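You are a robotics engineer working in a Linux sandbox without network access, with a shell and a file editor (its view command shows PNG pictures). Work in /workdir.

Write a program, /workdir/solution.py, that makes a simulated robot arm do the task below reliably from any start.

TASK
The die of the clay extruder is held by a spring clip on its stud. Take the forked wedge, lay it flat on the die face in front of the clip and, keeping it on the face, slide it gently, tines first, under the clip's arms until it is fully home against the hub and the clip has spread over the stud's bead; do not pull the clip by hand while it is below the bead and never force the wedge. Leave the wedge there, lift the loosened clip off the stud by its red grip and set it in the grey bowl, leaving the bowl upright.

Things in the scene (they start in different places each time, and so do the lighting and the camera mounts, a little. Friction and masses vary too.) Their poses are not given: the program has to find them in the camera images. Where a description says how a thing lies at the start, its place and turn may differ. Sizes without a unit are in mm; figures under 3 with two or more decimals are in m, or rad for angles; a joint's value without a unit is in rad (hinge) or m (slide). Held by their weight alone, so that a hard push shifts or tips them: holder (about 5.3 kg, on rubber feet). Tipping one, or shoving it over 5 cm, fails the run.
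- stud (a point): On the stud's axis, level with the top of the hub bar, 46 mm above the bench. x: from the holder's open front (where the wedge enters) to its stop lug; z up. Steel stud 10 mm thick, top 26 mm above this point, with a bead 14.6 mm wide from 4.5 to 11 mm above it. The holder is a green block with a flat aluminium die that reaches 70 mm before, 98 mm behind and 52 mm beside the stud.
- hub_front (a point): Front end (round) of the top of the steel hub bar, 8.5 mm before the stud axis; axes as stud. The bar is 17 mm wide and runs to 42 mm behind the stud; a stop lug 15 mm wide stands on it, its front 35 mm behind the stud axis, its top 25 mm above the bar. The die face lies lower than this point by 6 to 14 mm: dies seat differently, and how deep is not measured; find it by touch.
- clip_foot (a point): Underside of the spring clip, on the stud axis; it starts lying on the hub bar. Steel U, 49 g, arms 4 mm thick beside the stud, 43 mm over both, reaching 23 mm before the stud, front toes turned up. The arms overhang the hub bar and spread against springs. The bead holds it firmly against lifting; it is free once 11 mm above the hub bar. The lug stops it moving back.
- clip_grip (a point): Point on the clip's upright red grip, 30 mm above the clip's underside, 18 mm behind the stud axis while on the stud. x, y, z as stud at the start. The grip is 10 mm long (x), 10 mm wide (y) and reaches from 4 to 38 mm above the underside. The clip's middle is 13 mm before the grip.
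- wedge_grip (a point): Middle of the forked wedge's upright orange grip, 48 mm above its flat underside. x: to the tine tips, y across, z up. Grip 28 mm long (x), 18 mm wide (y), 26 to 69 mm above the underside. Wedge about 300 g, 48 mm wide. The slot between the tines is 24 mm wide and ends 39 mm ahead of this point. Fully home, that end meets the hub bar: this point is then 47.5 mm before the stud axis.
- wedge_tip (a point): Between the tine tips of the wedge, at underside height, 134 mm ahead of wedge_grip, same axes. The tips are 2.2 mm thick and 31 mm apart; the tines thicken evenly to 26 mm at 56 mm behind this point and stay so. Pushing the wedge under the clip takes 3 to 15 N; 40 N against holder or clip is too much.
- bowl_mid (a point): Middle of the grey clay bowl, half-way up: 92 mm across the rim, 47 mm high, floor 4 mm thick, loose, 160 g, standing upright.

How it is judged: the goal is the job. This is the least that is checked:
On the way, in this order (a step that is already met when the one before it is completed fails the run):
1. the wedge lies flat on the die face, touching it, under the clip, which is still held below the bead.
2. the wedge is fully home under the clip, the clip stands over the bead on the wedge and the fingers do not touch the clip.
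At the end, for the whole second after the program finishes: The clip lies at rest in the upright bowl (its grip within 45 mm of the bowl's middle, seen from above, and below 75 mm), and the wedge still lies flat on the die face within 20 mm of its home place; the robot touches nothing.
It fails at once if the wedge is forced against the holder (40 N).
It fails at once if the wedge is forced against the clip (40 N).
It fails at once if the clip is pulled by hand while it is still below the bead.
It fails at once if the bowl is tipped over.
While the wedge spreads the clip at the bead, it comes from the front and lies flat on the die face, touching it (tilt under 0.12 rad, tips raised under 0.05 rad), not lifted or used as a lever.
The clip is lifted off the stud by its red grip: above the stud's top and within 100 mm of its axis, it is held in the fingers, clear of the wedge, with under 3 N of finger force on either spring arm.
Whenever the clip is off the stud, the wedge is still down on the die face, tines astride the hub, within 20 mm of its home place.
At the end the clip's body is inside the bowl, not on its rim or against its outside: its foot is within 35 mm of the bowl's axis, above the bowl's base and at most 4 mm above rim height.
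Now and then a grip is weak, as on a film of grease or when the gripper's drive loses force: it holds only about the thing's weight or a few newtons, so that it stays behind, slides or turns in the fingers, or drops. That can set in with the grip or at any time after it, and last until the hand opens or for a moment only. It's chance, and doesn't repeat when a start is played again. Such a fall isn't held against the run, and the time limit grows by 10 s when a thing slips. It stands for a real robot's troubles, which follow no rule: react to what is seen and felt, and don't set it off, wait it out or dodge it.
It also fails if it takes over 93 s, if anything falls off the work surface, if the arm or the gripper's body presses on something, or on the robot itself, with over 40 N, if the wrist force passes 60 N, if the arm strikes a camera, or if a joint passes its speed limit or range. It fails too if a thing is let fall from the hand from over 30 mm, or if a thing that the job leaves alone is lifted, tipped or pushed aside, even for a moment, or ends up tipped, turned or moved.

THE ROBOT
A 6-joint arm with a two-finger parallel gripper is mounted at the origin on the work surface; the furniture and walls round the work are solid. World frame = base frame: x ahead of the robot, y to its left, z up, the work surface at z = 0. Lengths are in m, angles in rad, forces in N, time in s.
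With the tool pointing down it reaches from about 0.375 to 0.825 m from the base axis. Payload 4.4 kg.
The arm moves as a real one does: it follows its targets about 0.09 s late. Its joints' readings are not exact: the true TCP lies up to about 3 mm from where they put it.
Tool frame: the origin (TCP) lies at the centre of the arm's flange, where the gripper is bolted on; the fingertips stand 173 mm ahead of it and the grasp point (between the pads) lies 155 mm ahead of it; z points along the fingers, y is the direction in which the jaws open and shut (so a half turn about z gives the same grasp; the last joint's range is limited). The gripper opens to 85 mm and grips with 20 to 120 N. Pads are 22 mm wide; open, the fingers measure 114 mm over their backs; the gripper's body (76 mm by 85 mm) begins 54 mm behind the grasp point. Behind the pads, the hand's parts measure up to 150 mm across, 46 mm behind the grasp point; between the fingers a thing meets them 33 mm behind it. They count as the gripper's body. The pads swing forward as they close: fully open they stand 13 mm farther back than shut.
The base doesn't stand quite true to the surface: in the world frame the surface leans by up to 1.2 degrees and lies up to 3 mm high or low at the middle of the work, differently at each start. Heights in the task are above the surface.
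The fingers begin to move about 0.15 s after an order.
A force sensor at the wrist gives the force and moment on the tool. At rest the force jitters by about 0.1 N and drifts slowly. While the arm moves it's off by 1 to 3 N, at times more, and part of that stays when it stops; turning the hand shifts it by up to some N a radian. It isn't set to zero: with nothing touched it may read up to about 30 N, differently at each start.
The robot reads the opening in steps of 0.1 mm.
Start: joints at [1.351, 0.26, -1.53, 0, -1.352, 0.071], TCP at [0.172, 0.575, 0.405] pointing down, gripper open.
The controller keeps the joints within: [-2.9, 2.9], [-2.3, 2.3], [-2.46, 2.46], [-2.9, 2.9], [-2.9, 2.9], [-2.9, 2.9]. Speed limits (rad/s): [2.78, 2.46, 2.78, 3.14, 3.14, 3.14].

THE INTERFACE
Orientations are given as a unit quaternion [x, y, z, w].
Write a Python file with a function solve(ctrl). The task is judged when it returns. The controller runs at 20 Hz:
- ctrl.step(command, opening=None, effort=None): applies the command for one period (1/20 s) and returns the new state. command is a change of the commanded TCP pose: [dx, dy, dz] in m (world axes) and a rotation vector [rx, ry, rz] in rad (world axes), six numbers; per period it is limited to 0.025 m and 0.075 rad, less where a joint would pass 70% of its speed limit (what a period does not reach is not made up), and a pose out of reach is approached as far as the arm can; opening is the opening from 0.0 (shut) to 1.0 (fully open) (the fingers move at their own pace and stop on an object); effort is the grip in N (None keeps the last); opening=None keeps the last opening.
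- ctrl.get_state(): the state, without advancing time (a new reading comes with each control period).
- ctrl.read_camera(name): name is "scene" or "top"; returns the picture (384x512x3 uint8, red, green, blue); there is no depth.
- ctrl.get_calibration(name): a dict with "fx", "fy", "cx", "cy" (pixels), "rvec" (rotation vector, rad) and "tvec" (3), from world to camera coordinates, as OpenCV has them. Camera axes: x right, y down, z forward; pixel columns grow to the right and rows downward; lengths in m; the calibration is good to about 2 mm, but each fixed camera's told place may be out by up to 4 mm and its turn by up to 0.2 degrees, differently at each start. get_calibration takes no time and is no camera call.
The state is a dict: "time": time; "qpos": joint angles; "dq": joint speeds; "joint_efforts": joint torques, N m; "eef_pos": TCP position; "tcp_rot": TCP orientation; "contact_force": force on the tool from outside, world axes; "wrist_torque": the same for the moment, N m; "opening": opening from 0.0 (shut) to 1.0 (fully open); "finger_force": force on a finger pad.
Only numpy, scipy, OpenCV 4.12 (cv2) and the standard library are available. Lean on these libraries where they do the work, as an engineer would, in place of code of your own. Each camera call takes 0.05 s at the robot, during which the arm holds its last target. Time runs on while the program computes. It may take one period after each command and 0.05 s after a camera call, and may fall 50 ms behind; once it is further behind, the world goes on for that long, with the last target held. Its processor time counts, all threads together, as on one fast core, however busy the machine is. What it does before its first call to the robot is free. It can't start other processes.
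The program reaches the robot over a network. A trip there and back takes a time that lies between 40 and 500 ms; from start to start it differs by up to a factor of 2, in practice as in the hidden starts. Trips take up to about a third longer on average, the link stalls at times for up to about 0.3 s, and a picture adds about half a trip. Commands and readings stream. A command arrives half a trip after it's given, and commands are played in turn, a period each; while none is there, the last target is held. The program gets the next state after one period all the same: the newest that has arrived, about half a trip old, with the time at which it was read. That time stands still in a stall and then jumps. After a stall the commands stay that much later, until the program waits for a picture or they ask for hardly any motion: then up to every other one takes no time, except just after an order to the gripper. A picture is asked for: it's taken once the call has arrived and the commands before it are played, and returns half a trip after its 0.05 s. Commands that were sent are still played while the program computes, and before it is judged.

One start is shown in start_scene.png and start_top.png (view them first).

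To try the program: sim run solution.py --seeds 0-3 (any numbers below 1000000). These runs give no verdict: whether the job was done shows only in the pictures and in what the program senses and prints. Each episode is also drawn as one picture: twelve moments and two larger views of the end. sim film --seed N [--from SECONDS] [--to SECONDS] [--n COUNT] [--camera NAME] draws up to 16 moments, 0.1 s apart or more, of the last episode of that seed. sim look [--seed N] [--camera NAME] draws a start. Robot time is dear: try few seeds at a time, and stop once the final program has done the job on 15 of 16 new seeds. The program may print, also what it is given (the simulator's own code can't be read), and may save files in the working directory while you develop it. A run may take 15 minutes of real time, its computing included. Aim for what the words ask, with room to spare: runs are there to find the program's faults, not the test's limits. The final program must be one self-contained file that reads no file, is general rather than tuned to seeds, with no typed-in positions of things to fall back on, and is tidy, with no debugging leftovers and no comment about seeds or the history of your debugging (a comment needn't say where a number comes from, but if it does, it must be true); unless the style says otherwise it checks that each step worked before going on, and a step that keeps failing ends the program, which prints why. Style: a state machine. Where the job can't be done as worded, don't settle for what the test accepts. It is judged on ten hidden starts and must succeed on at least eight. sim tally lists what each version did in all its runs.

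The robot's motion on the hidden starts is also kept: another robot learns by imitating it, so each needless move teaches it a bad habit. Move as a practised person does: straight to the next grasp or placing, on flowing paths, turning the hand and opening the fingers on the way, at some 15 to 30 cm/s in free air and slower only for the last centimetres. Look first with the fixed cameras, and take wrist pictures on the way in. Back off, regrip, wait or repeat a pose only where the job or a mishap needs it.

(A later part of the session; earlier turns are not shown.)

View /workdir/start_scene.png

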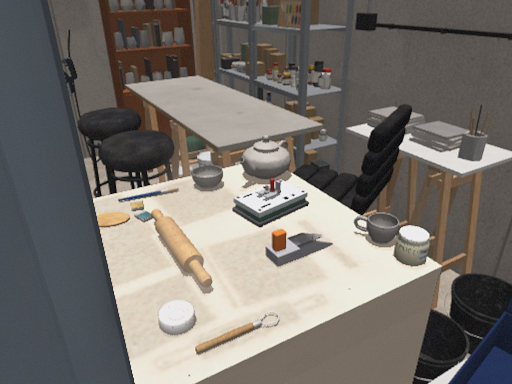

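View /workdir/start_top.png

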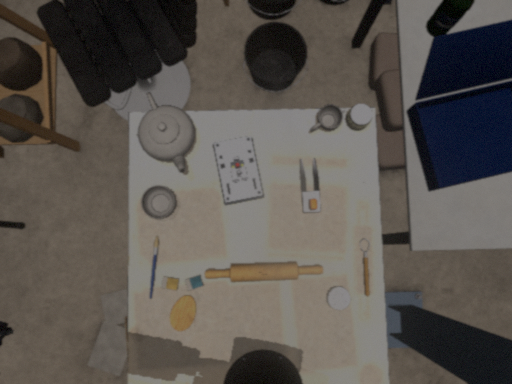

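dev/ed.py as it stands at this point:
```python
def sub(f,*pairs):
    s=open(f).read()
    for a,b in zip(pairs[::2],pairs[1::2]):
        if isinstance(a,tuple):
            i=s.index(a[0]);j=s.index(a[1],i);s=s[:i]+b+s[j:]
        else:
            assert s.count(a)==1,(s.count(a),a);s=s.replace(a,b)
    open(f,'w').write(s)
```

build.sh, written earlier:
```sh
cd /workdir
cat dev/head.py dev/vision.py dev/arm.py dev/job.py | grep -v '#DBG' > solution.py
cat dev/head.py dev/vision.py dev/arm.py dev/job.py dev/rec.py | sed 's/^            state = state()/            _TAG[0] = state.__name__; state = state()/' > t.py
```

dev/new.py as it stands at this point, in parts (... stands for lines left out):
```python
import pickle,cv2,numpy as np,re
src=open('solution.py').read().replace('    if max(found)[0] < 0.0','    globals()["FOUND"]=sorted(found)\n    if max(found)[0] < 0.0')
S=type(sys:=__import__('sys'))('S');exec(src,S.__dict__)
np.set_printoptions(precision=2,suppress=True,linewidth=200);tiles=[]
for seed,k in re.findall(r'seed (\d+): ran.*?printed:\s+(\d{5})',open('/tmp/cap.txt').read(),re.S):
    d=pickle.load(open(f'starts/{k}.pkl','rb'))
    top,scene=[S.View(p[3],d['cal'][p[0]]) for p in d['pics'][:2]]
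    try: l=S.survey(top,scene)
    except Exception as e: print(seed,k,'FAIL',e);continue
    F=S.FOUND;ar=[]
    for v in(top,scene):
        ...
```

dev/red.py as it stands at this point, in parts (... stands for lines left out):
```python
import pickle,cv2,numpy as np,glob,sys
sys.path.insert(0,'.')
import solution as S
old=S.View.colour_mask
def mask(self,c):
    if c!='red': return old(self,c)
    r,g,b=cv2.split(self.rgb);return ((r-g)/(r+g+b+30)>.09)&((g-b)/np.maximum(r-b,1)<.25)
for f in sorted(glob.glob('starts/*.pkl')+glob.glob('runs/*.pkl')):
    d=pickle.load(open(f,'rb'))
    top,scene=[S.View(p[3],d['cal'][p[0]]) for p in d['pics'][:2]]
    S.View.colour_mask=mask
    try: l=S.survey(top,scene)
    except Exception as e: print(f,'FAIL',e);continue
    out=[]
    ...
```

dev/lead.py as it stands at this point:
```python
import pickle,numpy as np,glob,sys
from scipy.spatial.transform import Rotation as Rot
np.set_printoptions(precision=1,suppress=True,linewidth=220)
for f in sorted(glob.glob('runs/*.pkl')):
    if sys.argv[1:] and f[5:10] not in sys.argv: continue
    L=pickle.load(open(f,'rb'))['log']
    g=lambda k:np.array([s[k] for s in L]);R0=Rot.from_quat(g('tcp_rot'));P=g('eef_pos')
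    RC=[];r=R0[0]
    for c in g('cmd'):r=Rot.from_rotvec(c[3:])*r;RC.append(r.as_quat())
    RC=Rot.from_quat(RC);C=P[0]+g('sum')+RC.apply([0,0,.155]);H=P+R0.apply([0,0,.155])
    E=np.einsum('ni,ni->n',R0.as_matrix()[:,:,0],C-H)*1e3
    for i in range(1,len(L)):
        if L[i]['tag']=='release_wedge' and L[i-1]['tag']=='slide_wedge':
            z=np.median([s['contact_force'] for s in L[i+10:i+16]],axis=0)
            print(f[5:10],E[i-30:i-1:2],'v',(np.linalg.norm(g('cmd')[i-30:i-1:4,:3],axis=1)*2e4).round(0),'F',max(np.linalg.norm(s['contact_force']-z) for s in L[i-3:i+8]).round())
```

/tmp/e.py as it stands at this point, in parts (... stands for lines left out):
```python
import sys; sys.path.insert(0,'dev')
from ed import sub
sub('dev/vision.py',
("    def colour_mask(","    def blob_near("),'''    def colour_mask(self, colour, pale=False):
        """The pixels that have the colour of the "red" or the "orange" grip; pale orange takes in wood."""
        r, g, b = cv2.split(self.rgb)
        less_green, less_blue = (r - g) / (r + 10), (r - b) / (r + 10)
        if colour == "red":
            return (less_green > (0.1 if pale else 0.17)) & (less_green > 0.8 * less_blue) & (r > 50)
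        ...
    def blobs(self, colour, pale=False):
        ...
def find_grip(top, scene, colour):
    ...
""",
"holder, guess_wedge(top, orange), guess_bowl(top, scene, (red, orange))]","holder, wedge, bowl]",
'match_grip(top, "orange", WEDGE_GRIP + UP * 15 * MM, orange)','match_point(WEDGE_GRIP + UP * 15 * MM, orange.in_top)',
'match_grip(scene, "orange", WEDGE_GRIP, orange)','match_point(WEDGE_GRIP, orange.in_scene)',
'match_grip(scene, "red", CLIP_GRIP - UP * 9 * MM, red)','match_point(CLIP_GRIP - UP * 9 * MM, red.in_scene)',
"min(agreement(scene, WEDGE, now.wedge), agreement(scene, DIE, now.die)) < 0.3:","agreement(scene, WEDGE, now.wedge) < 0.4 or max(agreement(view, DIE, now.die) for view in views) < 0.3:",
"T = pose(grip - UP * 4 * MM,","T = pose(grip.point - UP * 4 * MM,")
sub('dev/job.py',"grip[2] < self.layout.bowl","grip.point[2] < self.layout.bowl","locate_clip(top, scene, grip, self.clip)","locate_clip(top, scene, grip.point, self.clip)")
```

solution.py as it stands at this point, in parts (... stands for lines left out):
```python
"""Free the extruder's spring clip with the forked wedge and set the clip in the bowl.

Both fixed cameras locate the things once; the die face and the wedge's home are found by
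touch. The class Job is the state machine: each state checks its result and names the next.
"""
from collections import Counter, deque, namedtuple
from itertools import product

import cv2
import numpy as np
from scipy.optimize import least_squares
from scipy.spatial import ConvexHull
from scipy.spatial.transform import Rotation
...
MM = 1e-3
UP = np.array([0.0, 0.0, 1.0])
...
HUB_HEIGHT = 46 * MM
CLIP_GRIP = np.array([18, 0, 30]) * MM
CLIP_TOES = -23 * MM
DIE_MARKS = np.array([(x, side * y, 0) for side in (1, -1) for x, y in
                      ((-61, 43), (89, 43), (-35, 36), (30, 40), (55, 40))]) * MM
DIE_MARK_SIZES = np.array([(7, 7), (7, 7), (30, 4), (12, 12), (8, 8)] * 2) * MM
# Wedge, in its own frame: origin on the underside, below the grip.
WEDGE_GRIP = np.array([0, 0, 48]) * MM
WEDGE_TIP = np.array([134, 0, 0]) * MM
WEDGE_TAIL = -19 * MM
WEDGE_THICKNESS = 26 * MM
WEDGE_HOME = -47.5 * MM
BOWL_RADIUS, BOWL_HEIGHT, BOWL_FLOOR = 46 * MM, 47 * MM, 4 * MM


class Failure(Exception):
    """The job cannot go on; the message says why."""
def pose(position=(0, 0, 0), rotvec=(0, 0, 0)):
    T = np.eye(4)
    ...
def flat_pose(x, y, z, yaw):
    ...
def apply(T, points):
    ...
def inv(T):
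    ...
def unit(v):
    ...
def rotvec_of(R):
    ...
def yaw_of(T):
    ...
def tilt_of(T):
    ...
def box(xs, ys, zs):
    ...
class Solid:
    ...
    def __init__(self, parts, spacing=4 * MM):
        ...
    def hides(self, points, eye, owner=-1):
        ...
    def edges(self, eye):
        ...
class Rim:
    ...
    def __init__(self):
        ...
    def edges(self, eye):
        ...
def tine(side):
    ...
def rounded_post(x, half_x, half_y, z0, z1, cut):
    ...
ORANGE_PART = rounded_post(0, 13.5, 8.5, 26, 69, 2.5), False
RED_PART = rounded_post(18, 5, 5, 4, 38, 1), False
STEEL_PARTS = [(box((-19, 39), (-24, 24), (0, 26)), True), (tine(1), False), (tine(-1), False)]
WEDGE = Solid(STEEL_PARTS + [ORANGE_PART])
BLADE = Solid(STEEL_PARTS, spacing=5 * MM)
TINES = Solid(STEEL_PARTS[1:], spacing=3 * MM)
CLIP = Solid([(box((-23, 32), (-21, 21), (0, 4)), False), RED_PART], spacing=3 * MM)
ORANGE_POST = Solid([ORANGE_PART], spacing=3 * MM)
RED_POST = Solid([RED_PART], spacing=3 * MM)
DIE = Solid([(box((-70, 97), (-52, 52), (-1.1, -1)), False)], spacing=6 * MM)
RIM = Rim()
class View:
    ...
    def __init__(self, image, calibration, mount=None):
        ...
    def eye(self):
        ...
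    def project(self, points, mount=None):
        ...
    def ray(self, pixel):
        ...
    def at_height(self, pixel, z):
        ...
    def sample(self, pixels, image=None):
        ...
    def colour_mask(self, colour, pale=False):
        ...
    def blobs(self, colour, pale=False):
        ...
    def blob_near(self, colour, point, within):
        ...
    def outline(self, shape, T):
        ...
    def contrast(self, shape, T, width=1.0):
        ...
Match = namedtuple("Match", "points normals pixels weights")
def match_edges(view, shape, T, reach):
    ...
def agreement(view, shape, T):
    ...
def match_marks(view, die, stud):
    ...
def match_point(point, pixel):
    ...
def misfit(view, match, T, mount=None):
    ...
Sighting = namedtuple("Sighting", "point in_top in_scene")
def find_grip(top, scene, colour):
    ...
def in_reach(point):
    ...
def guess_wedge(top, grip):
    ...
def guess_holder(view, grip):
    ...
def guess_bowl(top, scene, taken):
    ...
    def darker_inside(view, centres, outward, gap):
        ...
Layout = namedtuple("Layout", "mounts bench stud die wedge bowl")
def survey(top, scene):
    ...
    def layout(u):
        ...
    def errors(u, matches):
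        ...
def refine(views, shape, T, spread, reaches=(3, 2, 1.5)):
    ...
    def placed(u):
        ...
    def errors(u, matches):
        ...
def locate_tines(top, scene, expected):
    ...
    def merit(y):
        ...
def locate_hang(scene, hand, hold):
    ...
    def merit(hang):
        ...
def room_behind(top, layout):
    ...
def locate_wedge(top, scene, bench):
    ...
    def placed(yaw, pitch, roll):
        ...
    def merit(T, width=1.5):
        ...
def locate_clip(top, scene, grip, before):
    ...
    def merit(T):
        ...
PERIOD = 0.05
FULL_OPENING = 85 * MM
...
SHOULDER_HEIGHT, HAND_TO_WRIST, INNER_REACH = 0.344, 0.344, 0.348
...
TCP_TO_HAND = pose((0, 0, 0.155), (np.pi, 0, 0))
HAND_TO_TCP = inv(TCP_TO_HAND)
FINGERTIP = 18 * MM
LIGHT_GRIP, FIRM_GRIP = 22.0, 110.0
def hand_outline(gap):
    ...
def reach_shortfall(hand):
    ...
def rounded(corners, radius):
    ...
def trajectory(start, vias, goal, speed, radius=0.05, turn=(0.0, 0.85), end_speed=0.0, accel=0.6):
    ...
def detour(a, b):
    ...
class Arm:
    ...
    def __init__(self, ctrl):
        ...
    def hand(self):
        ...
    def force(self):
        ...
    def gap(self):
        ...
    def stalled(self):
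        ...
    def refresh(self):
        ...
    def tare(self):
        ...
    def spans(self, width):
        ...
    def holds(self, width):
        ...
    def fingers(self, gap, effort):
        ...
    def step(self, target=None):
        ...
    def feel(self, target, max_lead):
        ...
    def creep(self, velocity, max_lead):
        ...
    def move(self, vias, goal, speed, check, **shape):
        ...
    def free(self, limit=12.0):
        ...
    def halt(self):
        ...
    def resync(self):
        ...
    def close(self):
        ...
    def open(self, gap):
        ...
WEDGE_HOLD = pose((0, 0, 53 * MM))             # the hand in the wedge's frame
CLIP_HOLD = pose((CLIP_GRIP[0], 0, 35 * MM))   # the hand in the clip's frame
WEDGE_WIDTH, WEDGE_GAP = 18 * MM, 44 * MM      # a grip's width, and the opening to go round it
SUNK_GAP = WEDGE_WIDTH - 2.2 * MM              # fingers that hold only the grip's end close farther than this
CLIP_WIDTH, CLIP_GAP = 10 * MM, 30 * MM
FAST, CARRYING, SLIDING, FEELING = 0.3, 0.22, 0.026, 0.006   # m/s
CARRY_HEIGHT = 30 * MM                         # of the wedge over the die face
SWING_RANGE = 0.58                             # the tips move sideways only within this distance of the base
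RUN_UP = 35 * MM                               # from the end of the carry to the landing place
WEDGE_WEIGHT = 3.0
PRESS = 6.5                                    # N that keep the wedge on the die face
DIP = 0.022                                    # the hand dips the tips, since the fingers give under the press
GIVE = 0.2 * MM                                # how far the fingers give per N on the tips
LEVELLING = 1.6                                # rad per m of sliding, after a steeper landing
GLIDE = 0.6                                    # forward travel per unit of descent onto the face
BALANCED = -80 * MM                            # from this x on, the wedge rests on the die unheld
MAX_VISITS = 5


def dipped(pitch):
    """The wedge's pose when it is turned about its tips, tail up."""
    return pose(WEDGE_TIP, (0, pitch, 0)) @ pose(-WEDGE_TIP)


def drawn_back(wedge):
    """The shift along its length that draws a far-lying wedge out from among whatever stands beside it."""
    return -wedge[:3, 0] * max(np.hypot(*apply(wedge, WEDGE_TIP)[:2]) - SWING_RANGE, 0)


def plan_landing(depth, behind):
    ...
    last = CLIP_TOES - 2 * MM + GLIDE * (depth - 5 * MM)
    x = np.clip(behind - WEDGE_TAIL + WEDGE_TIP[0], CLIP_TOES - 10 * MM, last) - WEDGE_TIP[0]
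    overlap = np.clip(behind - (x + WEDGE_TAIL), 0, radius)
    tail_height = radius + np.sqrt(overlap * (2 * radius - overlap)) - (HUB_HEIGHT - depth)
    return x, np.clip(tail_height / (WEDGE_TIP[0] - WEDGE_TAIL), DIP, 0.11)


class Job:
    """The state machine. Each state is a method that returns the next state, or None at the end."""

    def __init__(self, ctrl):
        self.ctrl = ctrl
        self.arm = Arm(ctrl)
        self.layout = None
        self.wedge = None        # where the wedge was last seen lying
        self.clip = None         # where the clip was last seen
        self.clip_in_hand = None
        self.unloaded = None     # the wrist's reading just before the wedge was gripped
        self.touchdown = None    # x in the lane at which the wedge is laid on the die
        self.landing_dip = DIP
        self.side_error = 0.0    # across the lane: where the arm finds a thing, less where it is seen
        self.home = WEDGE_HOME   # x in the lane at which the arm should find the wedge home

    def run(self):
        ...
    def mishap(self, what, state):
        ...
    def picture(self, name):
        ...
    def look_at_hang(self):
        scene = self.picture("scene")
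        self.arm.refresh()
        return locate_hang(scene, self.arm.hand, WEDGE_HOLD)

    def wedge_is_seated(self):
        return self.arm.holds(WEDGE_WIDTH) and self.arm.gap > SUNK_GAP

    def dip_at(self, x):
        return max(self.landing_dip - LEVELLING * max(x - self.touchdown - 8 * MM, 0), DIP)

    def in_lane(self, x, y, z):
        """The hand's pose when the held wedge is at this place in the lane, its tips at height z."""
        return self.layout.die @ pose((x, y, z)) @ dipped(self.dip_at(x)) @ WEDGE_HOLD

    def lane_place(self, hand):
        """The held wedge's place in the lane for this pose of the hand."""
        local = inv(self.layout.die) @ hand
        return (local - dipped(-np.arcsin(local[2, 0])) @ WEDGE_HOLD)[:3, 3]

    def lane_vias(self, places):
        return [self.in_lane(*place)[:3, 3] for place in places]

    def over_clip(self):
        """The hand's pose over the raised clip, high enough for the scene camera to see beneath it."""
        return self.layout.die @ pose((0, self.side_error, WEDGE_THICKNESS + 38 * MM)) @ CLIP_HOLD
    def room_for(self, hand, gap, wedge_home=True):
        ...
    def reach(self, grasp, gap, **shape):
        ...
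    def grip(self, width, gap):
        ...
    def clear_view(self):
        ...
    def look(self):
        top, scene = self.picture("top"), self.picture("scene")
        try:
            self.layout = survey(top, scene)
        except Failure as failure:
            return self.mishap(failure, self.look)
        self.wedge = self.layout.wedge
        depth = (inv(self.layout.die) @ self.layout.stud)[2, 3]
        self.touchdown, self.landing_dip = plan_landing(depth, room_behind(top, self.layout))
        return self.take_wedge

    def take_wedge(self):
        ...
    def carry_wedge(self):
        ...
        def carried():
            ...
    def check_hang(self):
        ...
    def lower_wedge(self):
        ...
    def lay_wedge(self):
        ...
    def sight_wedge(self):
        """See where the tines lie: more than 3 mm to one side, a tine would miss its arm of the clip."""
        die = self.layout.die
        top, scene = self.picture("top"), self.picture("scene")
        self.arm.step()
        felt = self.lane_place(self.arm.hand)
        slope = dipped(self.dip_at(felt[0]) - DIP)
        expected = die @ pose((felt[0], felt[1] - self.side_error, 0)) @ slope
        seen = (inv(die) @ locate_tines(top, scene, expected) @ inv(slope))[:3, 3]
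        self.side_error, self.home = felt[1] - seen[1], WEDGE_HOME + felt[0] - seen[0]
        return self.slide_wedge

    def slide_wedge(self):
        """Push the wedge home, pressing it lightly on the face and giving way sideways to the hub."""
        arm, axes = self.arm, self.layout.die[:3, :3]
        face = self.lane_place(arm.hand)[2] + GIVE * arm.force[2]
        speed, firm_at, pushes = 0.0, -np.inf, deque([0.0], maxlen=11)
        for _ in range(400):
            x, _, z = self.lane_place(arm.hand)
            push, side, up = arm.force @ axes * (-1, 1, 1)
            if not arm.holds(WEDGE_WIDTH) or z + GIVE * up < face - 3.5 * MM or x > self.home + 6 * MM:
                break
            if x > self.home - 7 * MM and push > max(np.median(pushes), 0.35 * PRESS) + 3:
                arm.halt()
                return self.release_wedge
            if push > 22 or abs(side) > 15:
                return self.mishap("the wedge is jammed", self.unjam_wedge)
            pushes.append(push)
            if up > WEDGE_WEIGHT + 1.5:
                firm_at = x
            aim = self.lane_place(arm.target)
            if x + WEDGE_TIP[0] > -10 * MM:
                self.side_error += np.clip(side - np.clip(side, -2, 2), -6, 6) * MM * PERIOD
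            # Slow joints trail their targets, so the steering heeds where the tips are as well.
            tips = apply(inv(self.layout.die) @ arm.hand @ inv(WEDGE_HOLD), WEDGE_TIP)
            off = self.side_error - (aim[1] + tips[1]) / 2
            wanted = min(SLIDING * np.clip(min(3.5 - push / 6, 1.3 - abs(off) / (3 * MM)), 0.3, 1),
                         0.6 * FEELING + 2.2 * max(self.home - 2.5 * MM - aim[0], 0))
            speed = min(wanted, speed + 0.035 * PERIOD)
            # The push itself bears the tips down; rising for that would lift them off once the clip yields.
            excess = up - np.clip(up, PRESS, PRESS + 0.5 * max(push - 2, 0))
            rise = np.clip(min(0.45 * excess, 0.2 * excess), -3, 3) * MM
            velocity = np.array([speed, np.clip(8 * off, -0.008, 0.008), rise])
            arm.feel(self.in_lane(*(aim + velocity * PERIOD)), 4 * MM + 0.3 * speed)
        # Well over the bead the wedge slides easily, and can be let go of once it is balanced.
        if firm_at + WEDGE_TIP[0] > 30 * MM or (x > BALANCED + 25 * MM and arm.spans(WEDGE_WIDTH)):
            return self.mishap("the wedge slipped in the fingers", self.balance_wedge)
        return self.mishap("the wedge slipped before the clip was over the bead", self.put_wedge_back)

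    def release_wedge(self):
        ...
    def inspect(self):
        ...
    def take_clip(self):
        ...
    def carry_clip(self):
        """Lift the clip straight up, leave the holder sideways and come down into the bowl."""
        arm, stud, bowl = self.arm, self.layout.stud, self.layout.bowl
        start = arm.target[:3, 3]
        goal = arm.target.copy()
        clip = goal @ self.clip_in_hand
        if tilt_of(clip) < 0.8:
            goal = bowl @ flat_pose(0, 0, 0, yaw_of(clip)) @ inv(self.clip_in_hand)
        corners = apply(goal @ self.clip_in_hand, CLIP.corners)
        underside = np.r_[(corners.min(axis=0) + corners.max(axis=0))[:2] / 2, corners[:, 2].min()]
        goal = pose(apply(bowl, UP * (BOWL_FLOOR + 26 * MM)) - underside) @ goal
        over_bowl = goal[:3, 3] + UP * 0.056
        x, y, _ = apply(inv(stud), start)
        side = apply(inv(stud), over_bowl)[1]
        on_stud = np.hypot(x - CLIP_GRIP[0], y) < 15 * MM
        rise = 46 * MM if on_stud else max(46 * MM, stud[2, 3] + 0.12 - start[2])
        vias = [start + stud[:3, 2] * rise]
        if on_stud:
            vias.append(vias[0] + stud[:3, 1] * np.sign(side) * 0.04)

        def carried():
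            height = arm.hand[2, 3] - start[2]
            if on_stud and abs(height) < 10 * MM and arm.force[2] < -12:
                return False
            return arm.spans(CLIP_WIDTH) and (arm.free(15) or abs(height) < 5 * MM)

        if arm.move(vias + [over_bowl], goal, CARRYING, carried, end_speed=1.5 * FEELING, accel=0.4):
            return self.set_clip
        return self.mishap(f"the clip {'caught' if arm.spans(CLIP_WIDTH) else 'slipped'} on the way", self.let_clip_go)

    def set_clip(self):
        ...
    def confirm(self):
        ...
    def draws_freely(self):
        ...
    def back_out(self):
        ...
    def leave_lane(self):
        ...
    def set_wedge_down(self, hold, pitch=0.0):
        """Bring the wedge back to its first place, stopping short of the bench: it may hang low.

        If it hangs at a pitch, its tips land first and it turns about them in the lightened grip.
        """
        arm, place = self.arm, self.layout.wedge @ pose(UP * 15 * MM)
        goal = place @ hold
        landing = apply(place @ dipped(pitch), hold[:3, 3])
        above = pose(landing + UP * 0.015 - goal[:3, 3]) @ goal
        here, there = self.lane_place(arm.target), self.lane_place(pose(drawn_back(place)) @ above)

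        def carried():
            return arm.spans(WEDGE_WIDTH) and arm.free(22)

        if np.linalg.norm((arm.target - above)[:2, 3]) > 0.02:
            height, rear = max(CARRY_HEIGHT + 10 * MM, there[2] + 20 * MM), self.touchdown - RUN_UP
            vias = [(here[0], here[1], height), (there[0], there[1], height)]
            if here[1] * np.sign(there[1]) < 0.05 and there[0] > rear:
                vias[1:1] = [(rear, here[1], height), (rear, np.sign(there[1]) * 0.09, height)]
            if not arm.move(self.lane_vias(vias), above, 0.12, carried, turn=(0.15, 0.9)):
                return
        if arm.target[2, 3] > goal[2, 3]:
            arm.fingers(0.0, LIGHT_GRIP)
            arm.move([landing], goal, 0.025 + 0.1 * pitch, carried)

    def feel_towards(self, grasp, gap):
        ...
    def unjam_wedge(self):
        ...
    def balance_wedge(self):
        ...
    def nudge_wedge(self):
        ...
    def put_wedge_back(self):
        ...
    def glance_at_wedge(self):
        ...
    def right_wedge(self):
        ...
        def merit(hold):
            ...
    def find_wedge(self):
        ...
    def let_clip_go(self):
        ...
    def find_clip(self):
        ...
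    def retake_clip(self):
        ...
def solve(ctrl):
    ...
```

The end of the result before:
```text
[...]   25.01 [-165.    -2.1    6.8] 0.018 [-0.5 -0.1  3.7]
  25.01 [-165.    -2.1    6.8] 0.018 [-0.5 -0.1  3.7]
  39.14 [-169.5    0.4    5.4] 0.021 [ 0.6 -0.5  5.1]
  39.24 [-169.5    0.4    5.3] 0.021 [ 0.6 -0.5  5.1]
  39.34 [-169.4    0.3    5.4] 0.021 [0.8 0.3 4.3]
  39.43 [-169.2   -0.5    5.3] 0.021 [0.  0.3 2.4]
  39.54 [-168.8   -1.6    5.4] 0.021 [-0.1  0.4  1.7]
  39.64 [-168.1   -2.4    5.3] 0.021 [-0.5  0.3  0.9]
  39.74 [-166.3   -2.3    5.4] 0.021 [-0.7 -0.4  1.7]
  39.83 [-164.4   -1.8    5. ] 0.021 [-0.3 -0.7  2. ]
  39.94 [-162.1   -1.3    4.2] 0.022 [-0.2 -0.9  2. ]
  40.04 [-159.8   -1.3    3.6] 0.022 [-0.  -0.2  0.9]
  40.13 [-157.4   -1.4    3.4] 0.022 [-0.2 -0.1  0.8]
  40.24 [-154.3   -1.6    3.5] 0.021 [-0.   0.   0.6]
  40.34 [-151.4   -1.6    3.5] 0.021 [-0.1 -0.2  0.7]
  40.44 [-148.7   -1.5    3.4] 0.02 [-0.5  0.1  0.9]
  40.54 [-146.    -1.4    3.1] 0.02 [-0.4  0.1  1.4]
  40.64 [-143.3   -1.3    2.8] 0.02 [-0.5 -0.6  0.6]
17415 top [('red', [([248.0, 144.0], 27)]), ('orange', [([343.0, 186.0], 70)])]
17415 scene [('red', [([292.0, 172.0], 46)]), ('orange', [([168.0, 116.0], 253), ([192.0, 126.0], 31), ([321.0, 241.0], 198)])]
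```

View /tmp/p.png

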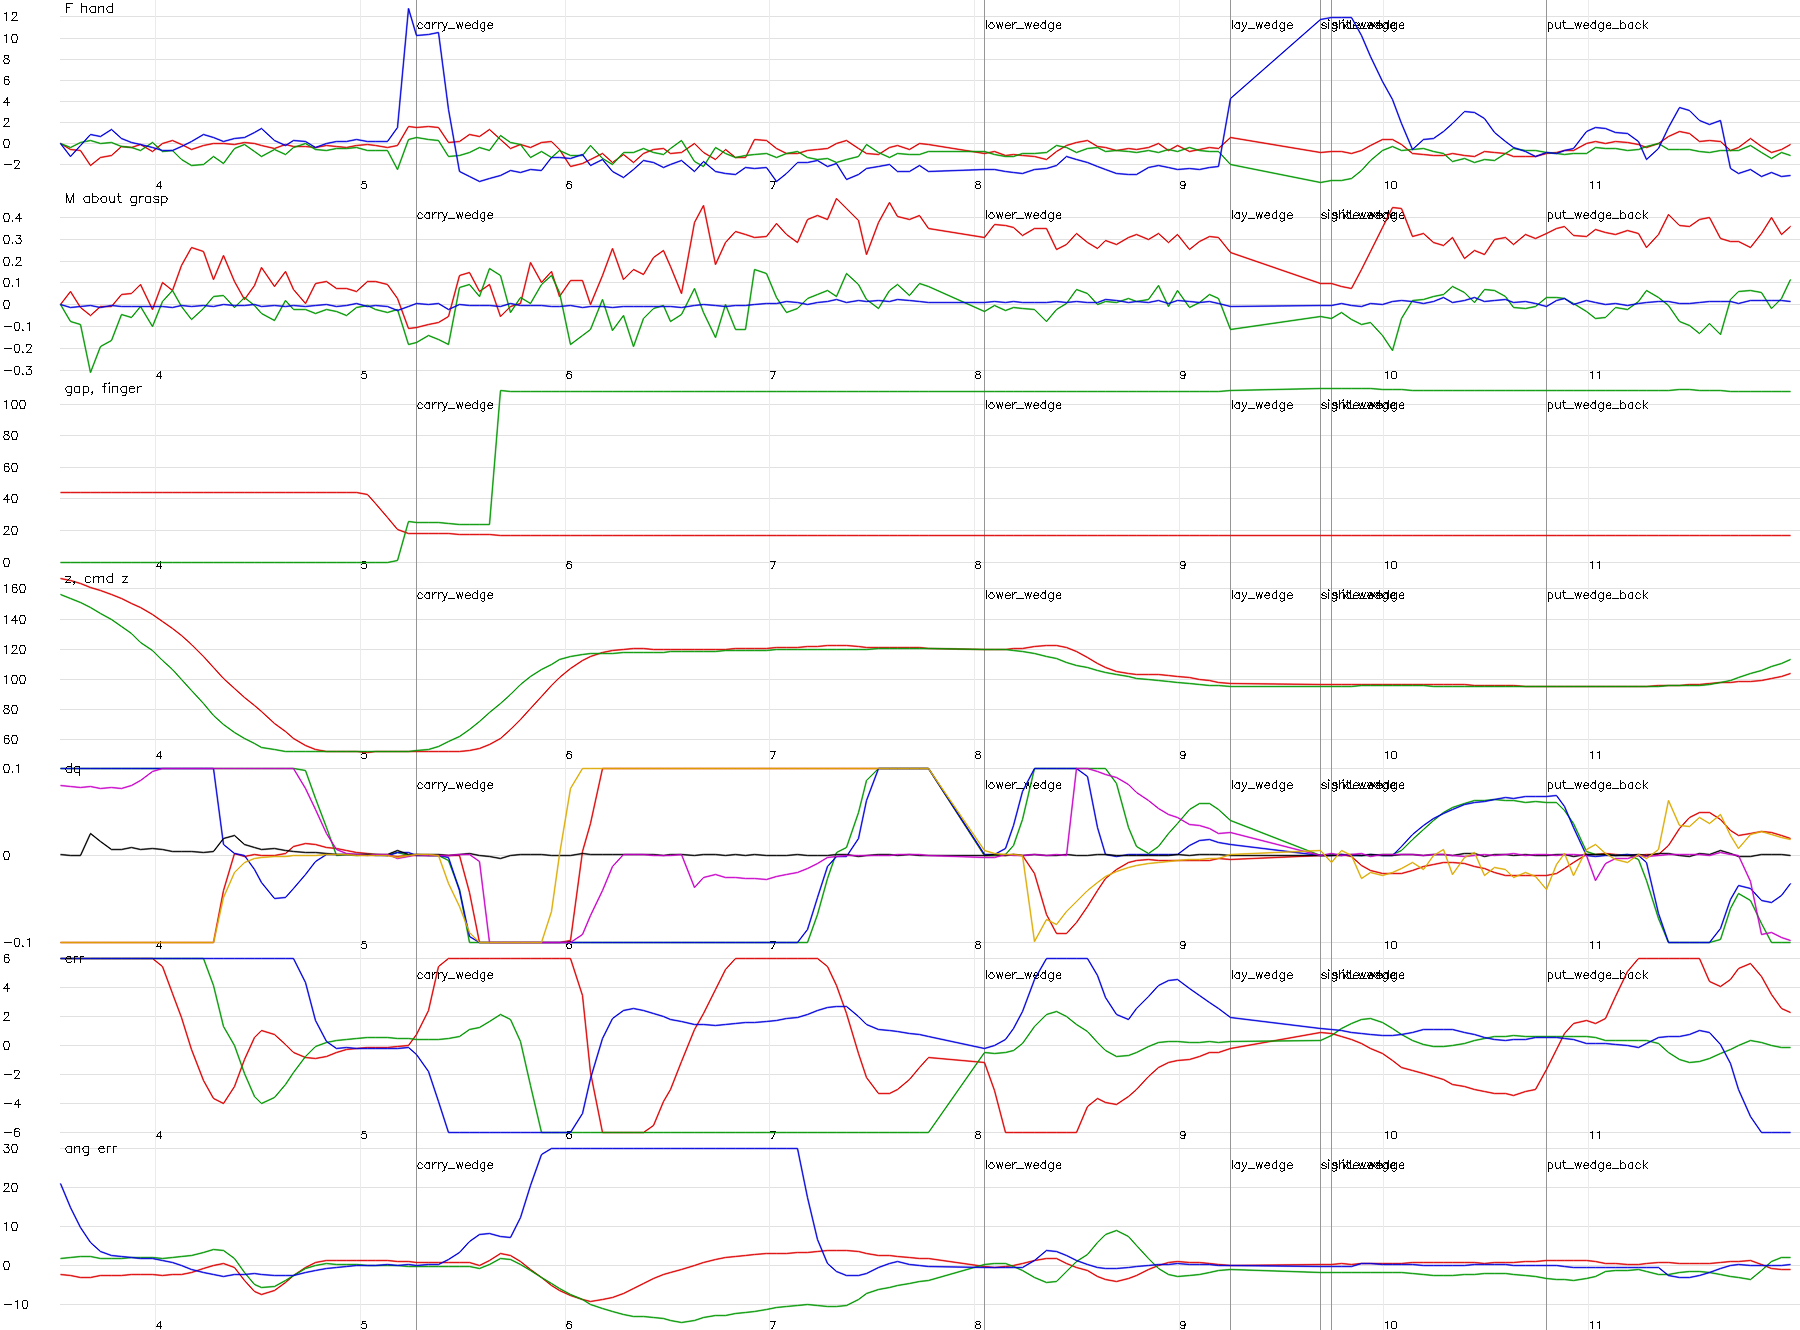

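```bash
cd /workdir && cat > dev/lane.py <<'E'
import pickle,numpy as np,glob,sys,re
sys.path.insert(0,'.');import solution as S
seeds=dict((k,s) for s,k in re.findall(r'seed (\d+): ran.*?printed:\s+(\d{5})',open('/tmp/cap.txt').read(),re.S))
out={}
for f in sorted(glob.glob('starts/*.pkl')+glob.glob('runs/*.pkl')):
    d=pickle.load(open(f,'rb'));top,scene=[S.View(p[3],d['cal'][p[0]]) for p in d['pics'][:2]]
    l=S.survey(top,scene);out[f[-9:-4]]=(tuple(l),S.room_behind(top,l))
pickle.dump(out,open('/tmp/lay.pkl','wb'))
rows=[]
for k,(l,b) in out.items():
    l=S.Layout(*l);x,y,z=(S.inv(l.die)@l.bowl)[:3,3]*1e3
    rows.append((abs(y),k,seeds.get(k),round(x),round(y),round(z+47,1),round(np.linalg.norm((l.bowl-l.stud)[:2,3])*1e3)))
print(len(rows))
for r in sorted(rows)[:16]:print(r[1:])
print(sorted(r[-1] for r in rows)[:8])
E
python3 dev/lane.py
```

```text
102
('17415', '469', -187, 24, np.float64(11.2), 187)
('00776', '467', -193, 58, np.float64(13.0), 202)
('25239', None, -145, 63, np.float64(12.4), 158)
('93306', '459', -166, 65, np.float64(8.7), 178)
('07931', None, -147, 77, np.float64(10.0), 166)
('63001', None, -157, -79, np.float64(11.6), 175)
('86049', None, -153, 85, np.float64(13.8), 174)
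('76032', '457', -163, 89, np.float64(7.5), 186)
('42762', '479', -169, -99, np.float64(7.2), 195)
('50147', None, -131, 100, np.float64(12.9), 164)
('29759', None, -178, 101, np.float64(11.0), 205)
('11932', '450', -124, -102, np.float64(7.8), 161)
('42098', '449', -225, 109, np.float64(11.5), 250)
('46736', '444', -211, -111, np.float64(8.0), 238)
('82866', '458', -192, 112, np.float64(14.3), 222)
('86554', '453', -119, 112, np.float64(6.9), 163)
[137, 143, 149, 149, 155, 158, 158, 160]
```

```bash
cd /workdir && cat > /tmp/e.py <<'E'
import sys,re; sys.path.insert(0,'dev')
from ed import sub
sub('dev/job.py',
("def dipped(pitch):","def drawn_back("),'''def pivoted(pitch, yaw=0.0):
    """The wedge's pose when it is turned about its tips; the pitch raises its tail."""
    return pose(WEDGE_TIP, (0, 0, yaw)) @ pose(rotvec=(0, pitch, 0)) @ pose(-WEDGE_TIP)


''',
"class Job:",'''def plan_swing(bowl):
    """The wedge's yaw at each x of LANE: none, unless its tail has to pass a bowl that stands in the way."""
    yaws = np.copysign(np.arange(0, 0.5, 0.01), bowl[1])
    dx, dy = bowl[0] - (LANE[:, None] + WEDGE_TIP[0]), bowl[1]
    behind = WEDGE_TAIL - (WEDGE_TIP[0] + dx * np.cos(yaws) + dy * np.sin(yaws))
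    beside = np.abs(dy * np.cos(yaws) - dx * np.sin(yaws)) - WEDGE_HALF_WIDTH
    clear = np.hypot(np.maximum(behind, 0), np.maximum(beside, 0)) > BOWL_RADIUS + 6 * MM
    if not clear.any(axis=1).all():
        raise Failure("the bowl bars the wedge's way")
    needed = np.abs(yaws[clear.argmax(axis=1)])
    return np.copysign((needed - STRAIGHTENING * np.maximum(LANE[:, None] - LANE, 0)).max(axis=1), bowl[1])


class Job:''',
"GLIDE = 0.6 ","STRAIGHTENING = 8.0                            # rad per m of sliding, after a landing askew\nLANE = np.arange(-175, -40, 2) * MM            # the wedge's x in the die's frame, from landing to home\nGLIDE = 0.6 ",
"        self.landing_dip = DIP\n","        self.landing_dip = DIP\n        self.swing = None        # the wedge's yaw at each x of LANE\n",
("    def dip_at(self, x):","    def lane_vias("),'''    def attitude_at(self, x):
        """The held wedge's pitch and yaw at this x in the lane."""
        pitch = max(self.landing_dip - LEVELLING * max(x - self.touchdown - 8 * MM, 0), DIP)
        return pitch, np.interp(x, LANE, self.swing)

    def in_lane(self, x, y, z):
        """The hand's pose when the held wedge is at this place in the lane, its tips at height z."""
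        return self.layout.die @ pose((x, y, z)) @ pivoted(*self.attitude_at(x)) @ WEDGE_HOLD

    def lane_place(self, hand):
        """The held wedge's place in the lane for this pose of the hand."""
        local = inv(self.layout.die) @ hand
        yaw = np.clip(yaw_of(local), self.swing.min(), self.swing.max())
        return (local - pivoted(-np.arcsin(local[2, 0]), yaw) @ WEDGE_HOLD)[:3, 3]

''',
"""room_behind(top, self.layout))
""","""room_behind(top, self.layout))
        self.swing = plan_swing((inv(self.layout.die) @ self.layout.bowl)[:3, 3])
""",
"        slope = dipped(self.dip_at(felt[0]) - DIP)\n","        pitch, yaw = self.attitude_at(felt[0])\n        slope = pivoted(pitch - DIP, yaw)\n",
"""            wanted = min(SLIDING * np.clip(min(3.5 - push / 6, 1.3 - abs(off) / (3 * MM)), 0.3, 1),
""","""            ease = min(3.5 - push / 6, 1.3 - abs(off) / (3 * MM), 1 - 1.5 * abs(self.attitude_at(x)[1]))
            wanted = min(SLIDING * np.clip(ease, 0.3, 1),
""",
"place @ dipped(pitch)","place @ pivoted(pitch)")
sub('dev/vision.py',"WEDGE_THICKNESS = 26 * MM","WEDGE_HALF_WIDTH, WEDGE_THICKNESS = 24 * MM, 26 * MM")
E
python3 /tmp/e.py; sed -i 's/dipped(/pivoted(/' dev/inj2.py; sh dev/build.sh; grep -n "dipped\|dip_at" solution.py; awk 'length>120{print FILENAME": "FNR}' solution.py; python3 - <<'E'
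import pickle,numpy as np,sys
sys.path.insert(0,'.');import solution as S
np.set_printoptions(precision=2,suppress=True,linewidth=200)
print((S.LANE[::4]*1e3+134).round())
for k,(l,b) in pickle.load(open('/tmp/lay.pkl','rb')).items():
    l=S.Layout(*l);s=S.plan_swing((S.inv(l.die)@l.bowl)[:3,3])
    if abs(s).max()>0:print(k,s[::4])
E
sim run t.py --seeds 469,467,459 2>&1 | grep -v drawn
```

```text
[-41. -33. -25. -17.  -9.  -1.   7.  15.  23.  31.  39.  47.  55.  63.  71.  79.  87.]
17415 [0.39 0.36 0.34 0.33 0.31 0.27 0.23 0.17 0.11 0.04 0.   0.   0.   0.   0.   0.   0.  ]
00776 [0.13 0.12 0.11 0.09 0.06 0.01 0.   0.   0.   0.   0.   0.   0.   0.   0.   0.   0.  ]
25239 [0.13 0.12 0.11 0.11 0.1  0.09 0.09 0.08 0.07 0.05 0.02 0.   0.   0.   0.   0.   0.  ]
93306 [0.1  0.09 0.09 0.08 0.08 0.07 0.06 0.03 0.   0.   0.   0.   0.   0.   0.   0.   0.  ]
seed 469: ran (27.44 s, 0.52 s of it while the program computed)
  peaks (forces smoothed over 0.04 s; joint_speed as a share of its limit): {'wrist_N': 16.22, 'joint_speed': 0.26}
  printed:
    key 17415
    hang 0.0 0.0 16.512295081967213
    touch [-166.04    0.18   -0.12] -33.0 0.022
    sight [-165.11    0.3    -1.38] [-167.2     3.12    0.  ]
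    home [-46.16  -2.78  -1.  ]
    seen -47.697761136160196 0.8790431095774542
    clip 0.6574511809127603 -1.541256274589474
    set -3.2291419675910262 [-0.28 -0.6   1.4 ]
    done: the clip is in the bowl
seed 467: ran (27.13 s, 0.5 s of it while the program computed)
  peaks (forces smoothed over 0.04 s; joint_speed as a share of its limit): {'wrist_N': 16.06, 'joint_speed': 0.26}
  printed:
    key 00776
    hang 0.0 -3.0 16.721311475409838
    touch [-165.39    0.39   -1.59] -33.0 0.022
    sight [-164.25    0.44   -2.87] [-162.31    2.16   -0.  ]
    home [-47.19  -1.55  -3.16]
    seen -46.70126918317441 1.7012794701681822
    clip 0.21535548690876372 -0.5217632523540696
    set -3.246291533300499 [-0.11  1.11  1.57]
    done: the clip is in the bowl
seed 459: ran (26.64 s, 0.55 s of it while the program computed)
  peaks (forces smoothed over 0.04 s; joint_speed as a share of its limit): {'wrist_N': 20.26, 'joint_speed': 0.26}
  printed:
    key 93306
    hang 0.0 0.0 16.616803278688526
    touch [-166.53    0.14    0.85] -33.0 0.022
    sight [-165.4     0.24   -0.26] [-166.72    0.83    0.  ]
    home [-47.64  -2.66   0.48]
    seen -47.559616551475116 0.12527156302358233
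    clip 0.7505554341202814 -1.5432714172635211
    set -3.8777675879188984 [0.03 0.56 1.48]
    done: the clip is in the bowl
3 run
```

```bash
cd /workdir && python3 dev/plot.py 17415 7 19 /tmp/p.png; python3 - <<'E'
import pickle,numpy as np,sys,cv2
sys.path.insert(0,'.');import solution as S
rows=[]
for k in('17415','00776','93306'):
    d=pickle.load(open(f'runs/{k}.pkl','rb'));top,scene=[S.View(p[3],d['cal'][p[0]]) for p in d['pics'][:2]];l=S.survey(top,scene)
    v=S.View([p for p in d['pics'] if p[0]=='scene' and p[1]=='inspect'][0][3],d['cal']['scene'],l.mounts[1])
    f=lambda v:S.refine([v],S.RIM,l.bowl,(.004,.004,0,0,0,0))[:2,3]
    print(k,'bowl moved mm',((f(v)-f(scene))*1e3).round(1))
    rows.append(np.hstack([cv2.resize(p[3][135:255,170:330,::-1],None,fx=3,fy=3,interpolation=cv2.INTER_CUBIC) for p in d['pics'] if p[0]=='scene' and p[1] in('look','sight_wedge','inspect','confirm')]))
cv2.imwrite('/tmp/a.png',np.vstack(rows))
E
```

View /tmp/p.png

View /tmp/a.png

```text
17415 bowl moved mm [0.6 0.4]
00776 bowl moved mm [ 0.1 -0.4]
93306 bowl moved mm [1.4 0.2]
```

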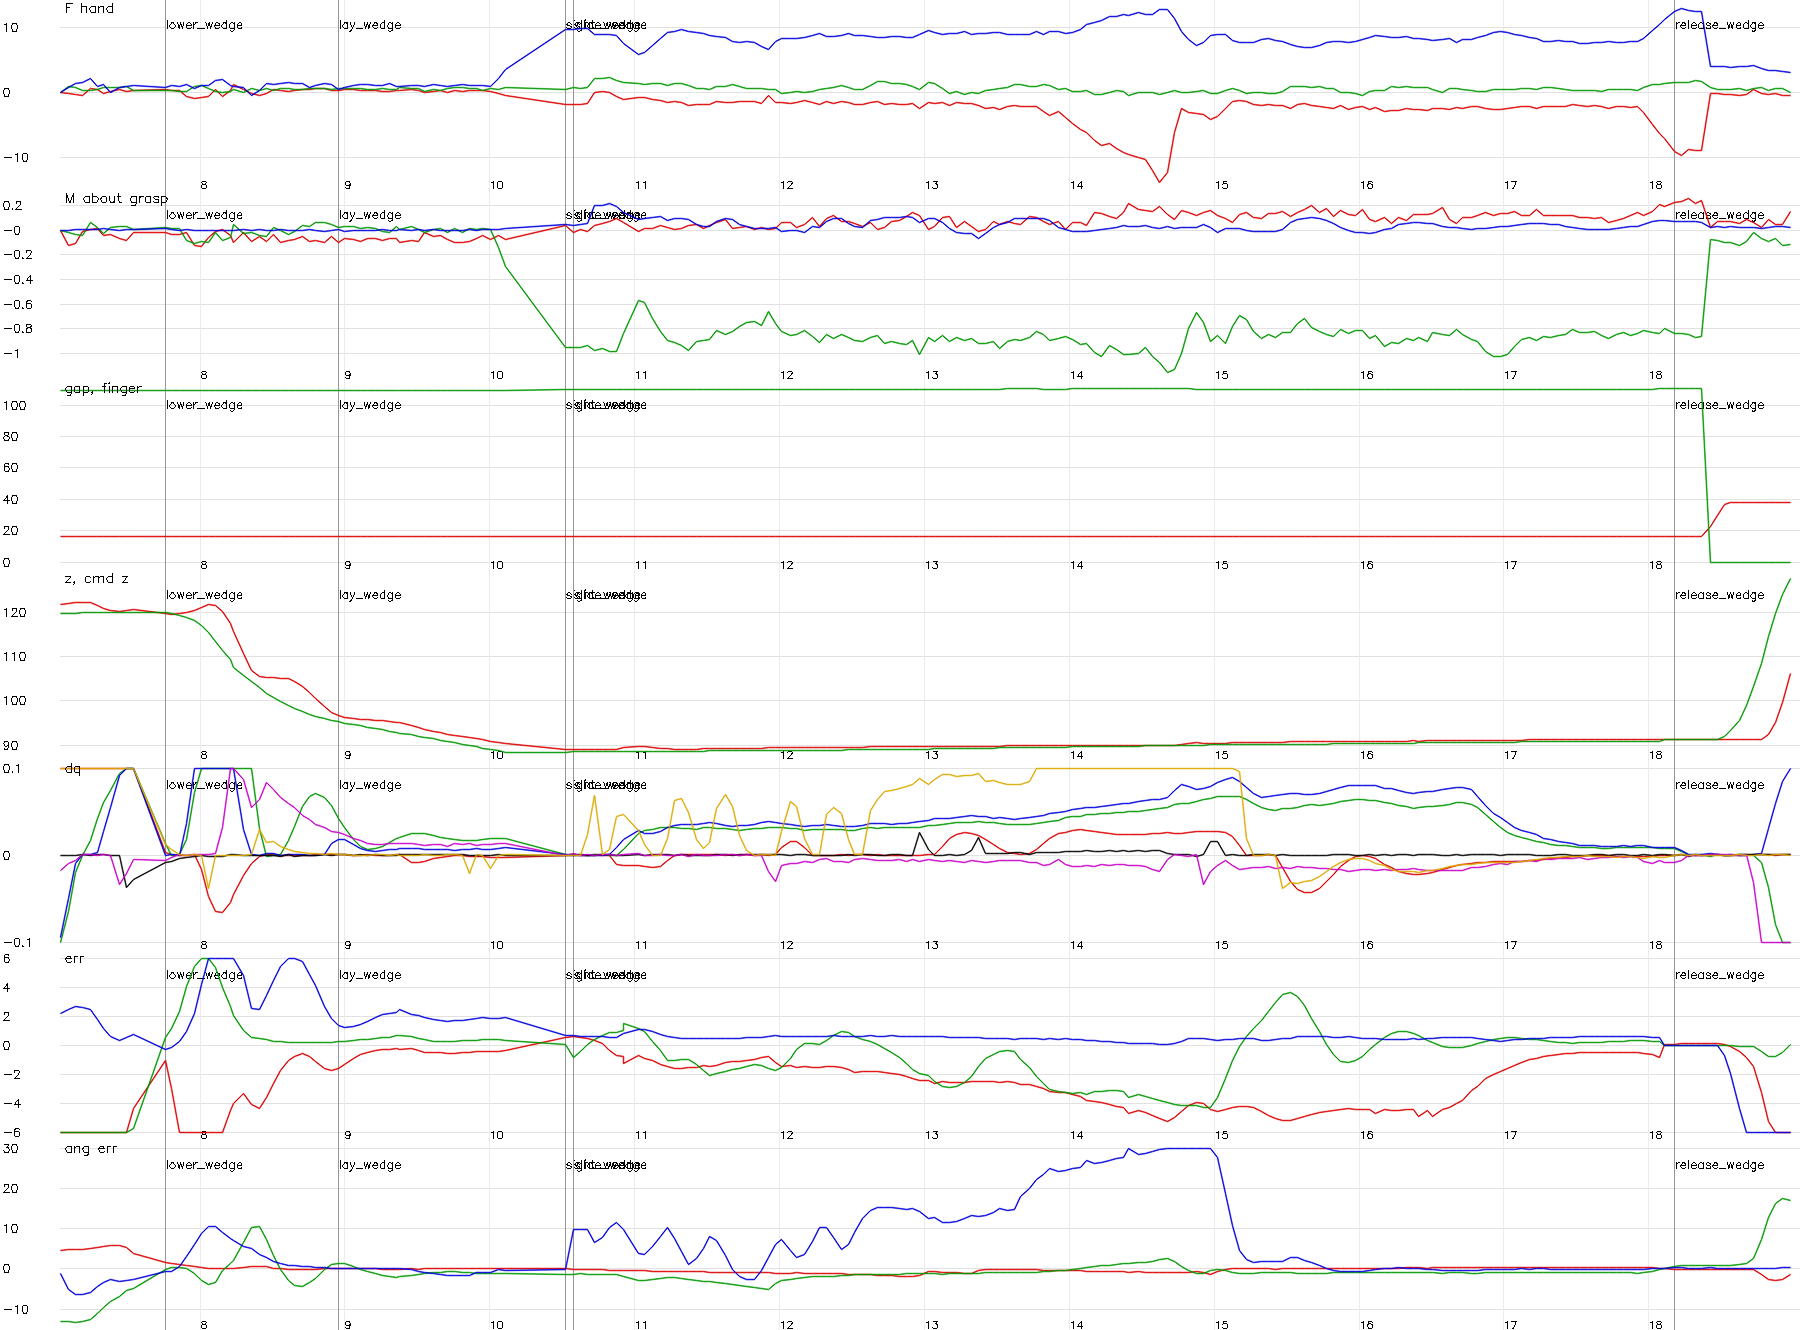

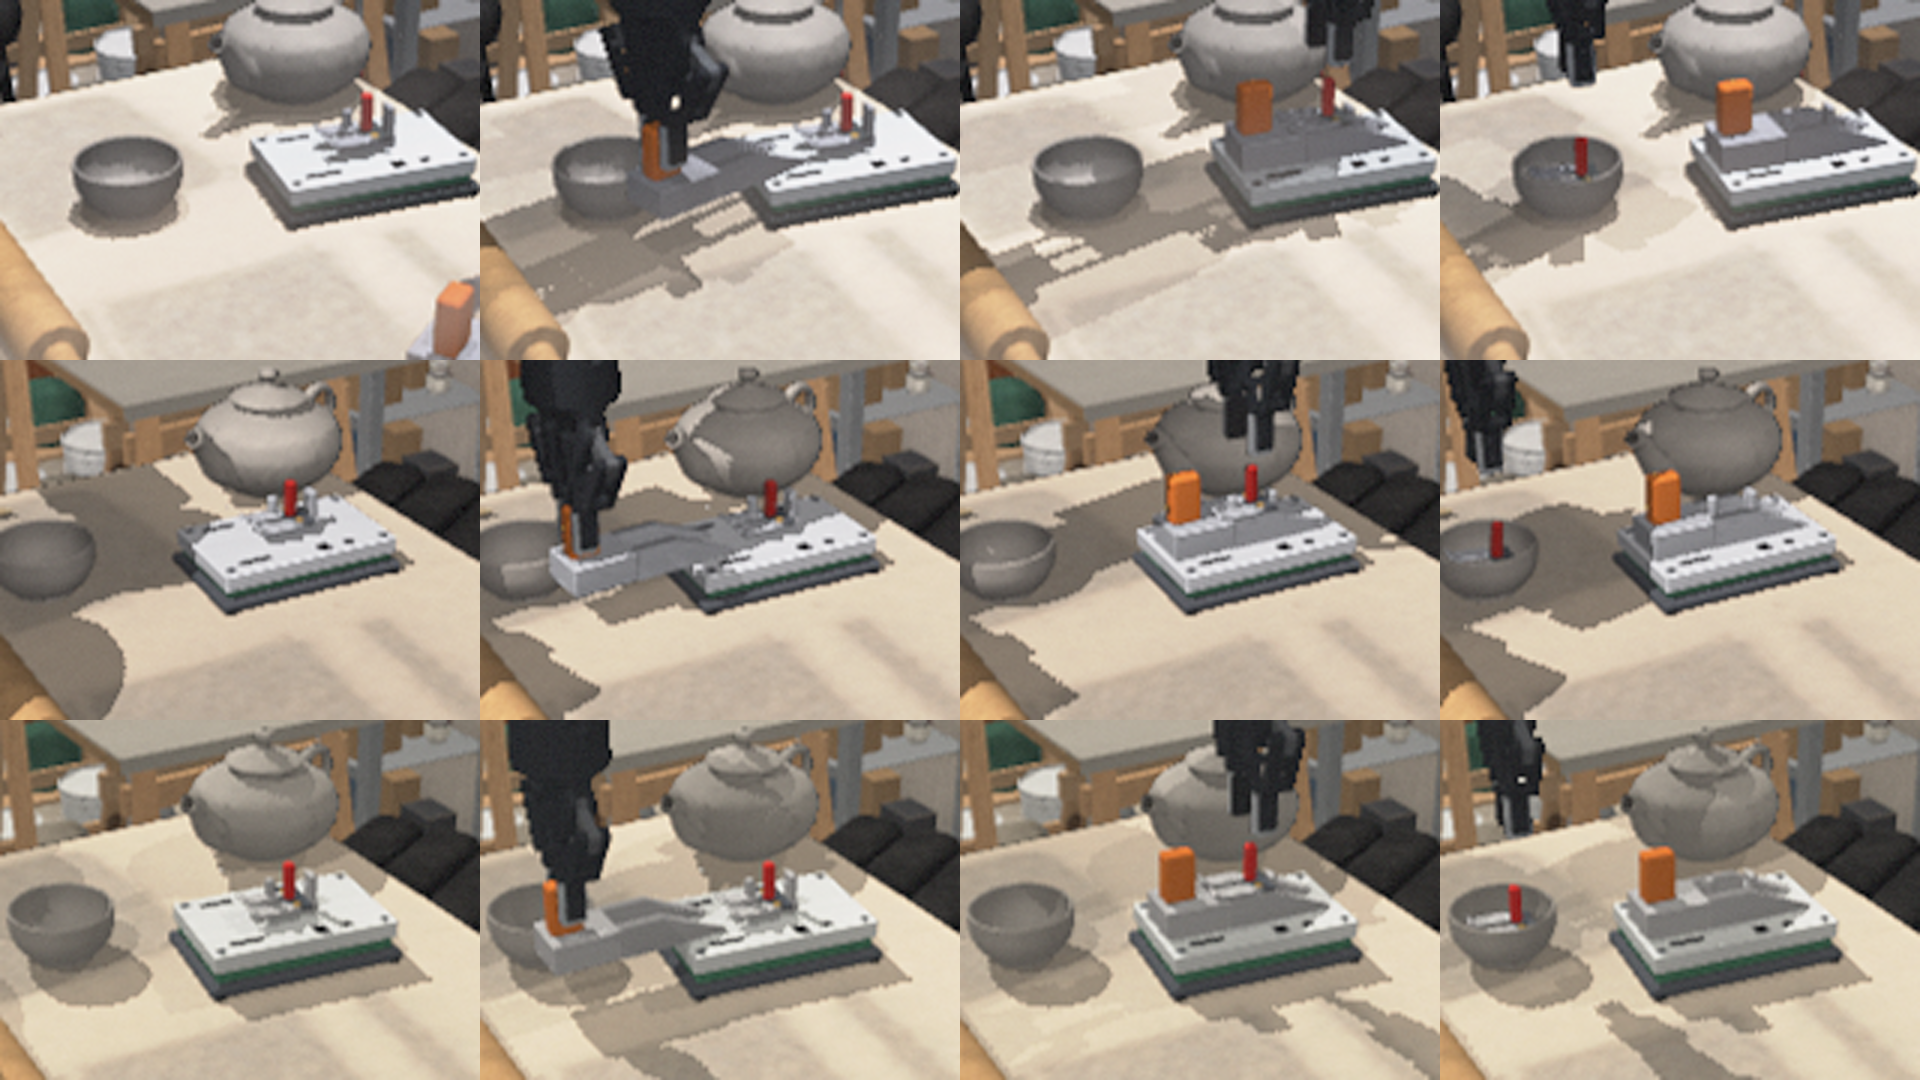

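```bash
cd /workdir && cat > /tmp/e.py <<'E'
import sys,re; sys.path.insert(0,'dev')
from ed import sub
sub('dev/job.py',"np.arange(0, 0.5, 0.01)","np.arange(0, 0.5, 0.002)","np.sign(side) * 0.04)","np.sign(side) * 0.055)")
sub('dev/head.py',("Both fixed cameras locate",'\n"""'),"""The fixed cameras locate the things and check the steps; the die face and the wedge's home are
found by touch. The class Job is the state machine: each state checks its result and names the next.""")
E
python3 /tmp/e.py; sh dev/build.sh; head -6 solution.py; awk 'length>120{print FILENAME": "FNR}' solution.py; grep -n -i "seed\|dbg\|debug" solution.py; md5sum solution.py; sim run solution.py --seeds 500-507 2>&1 | grep -v "printed"
```

```text
"""Free the extruder's spring clip with the forked wedge and set the clip in the bowl.

The fixed cameras locate the things and check the steps; the die face and the wedge's home are
found by touch. The class Job is the state machine: each state checks its result and names the next.
"""
from collections import Counter, deque, namedtuple
931f2fac5104ba01a2bca2dad02ee481  solution.py
seed 500: ran (25.15 s, 0.47 s of it while the program computed)
  peaks (forces smoothed over 0.04 s; joint_speed as a share of its limit): {'wrist_N': 14.34, 'joint_speed': 0.29}
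    done: the clip is in the bowl
seed 501: ran (26.42 s, 0.46 s of it while the program computed)
  peaks (forces smoothed over 0.04 s; joint_speed as a share of its limit): {'wrist_N': 15.81, 'joint_speed': 0.26}
    done: the clip is in the bowl
seed 502: ran (23.51 s, 0.49 s of it while the program computed)
  peaks (forces smoothed over 0.04 s; joint_speed as a share of its limit): {'wrist_N': 20.1, 'joint_speed': 0.24}
    done: the clip is in the bowl
seed 503: ran (26.07 s, 0.49 s of it while the program computed)
  peaks (forces smoothed over 0.04 s; joint_speed as a share of its limit): {'wrist_N': 14.56, 'joint_speed': 0.28}
    done: the clip is in the bowl
seed 504: ran (28.87 s, 0.47 s of it while the program computed)
  peaks (forces smoothed over 0.04 s; joint_speed as a share of its limit): {'wrist_N': 15.42, 'joint_speed': 0.22}
    11.4 s: the wedge slipped in the fingers
    14.1 s: the wedge is not home yet
    done: the clip is in the bowl
seed 505: ran (23.32 s, 0.5 s of it while the program computed)
  peaks (forces smoothed over 0.04 s; joint_speed as a share of its limit): {'wrist_N': 15.34, 'joint_speed': 0.25}
    done: the clip is in the bowl
seed 506: ran (23.92 s, 0.47 s of it while the program computed)
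  peaks (forces smoothed over 0.04 s; joint_speed as a share of its limit): {'wrist_N': 17.68, 'joint_speed': 0.23}
    done: the clip is in the bowl
seed 507: ran (25.45 s, 0.47 s of it while the program computed)
  peaks (forces smoothed over 0.04 s; joint_speed as a share of its limit): {'wrist_N': 19.04, 'joint_speed': 0.27}
    done: the clip is in the bowl
seed 500 drawn, picture: /workdir/pics/film_182_500.png
seed 501 drawn, picture: /workdir/pics/film_182_501.png
seed 502 drawn, picture: /workdir/pics/film_182_502.png
seed 503 drawn, picture: /workdir/pics/film_182_503.png
seed 504 drawn, picture: /workdir/pics/film_182_504.png
seed 505 drawn, picture: /workdir/pics/film_182_505.png
seed 506 drawn, picture: /workdir/pics/film_182_506.png
seed 507 drawn, picture: /workdir/pics/film_182_507.png
8 run
```

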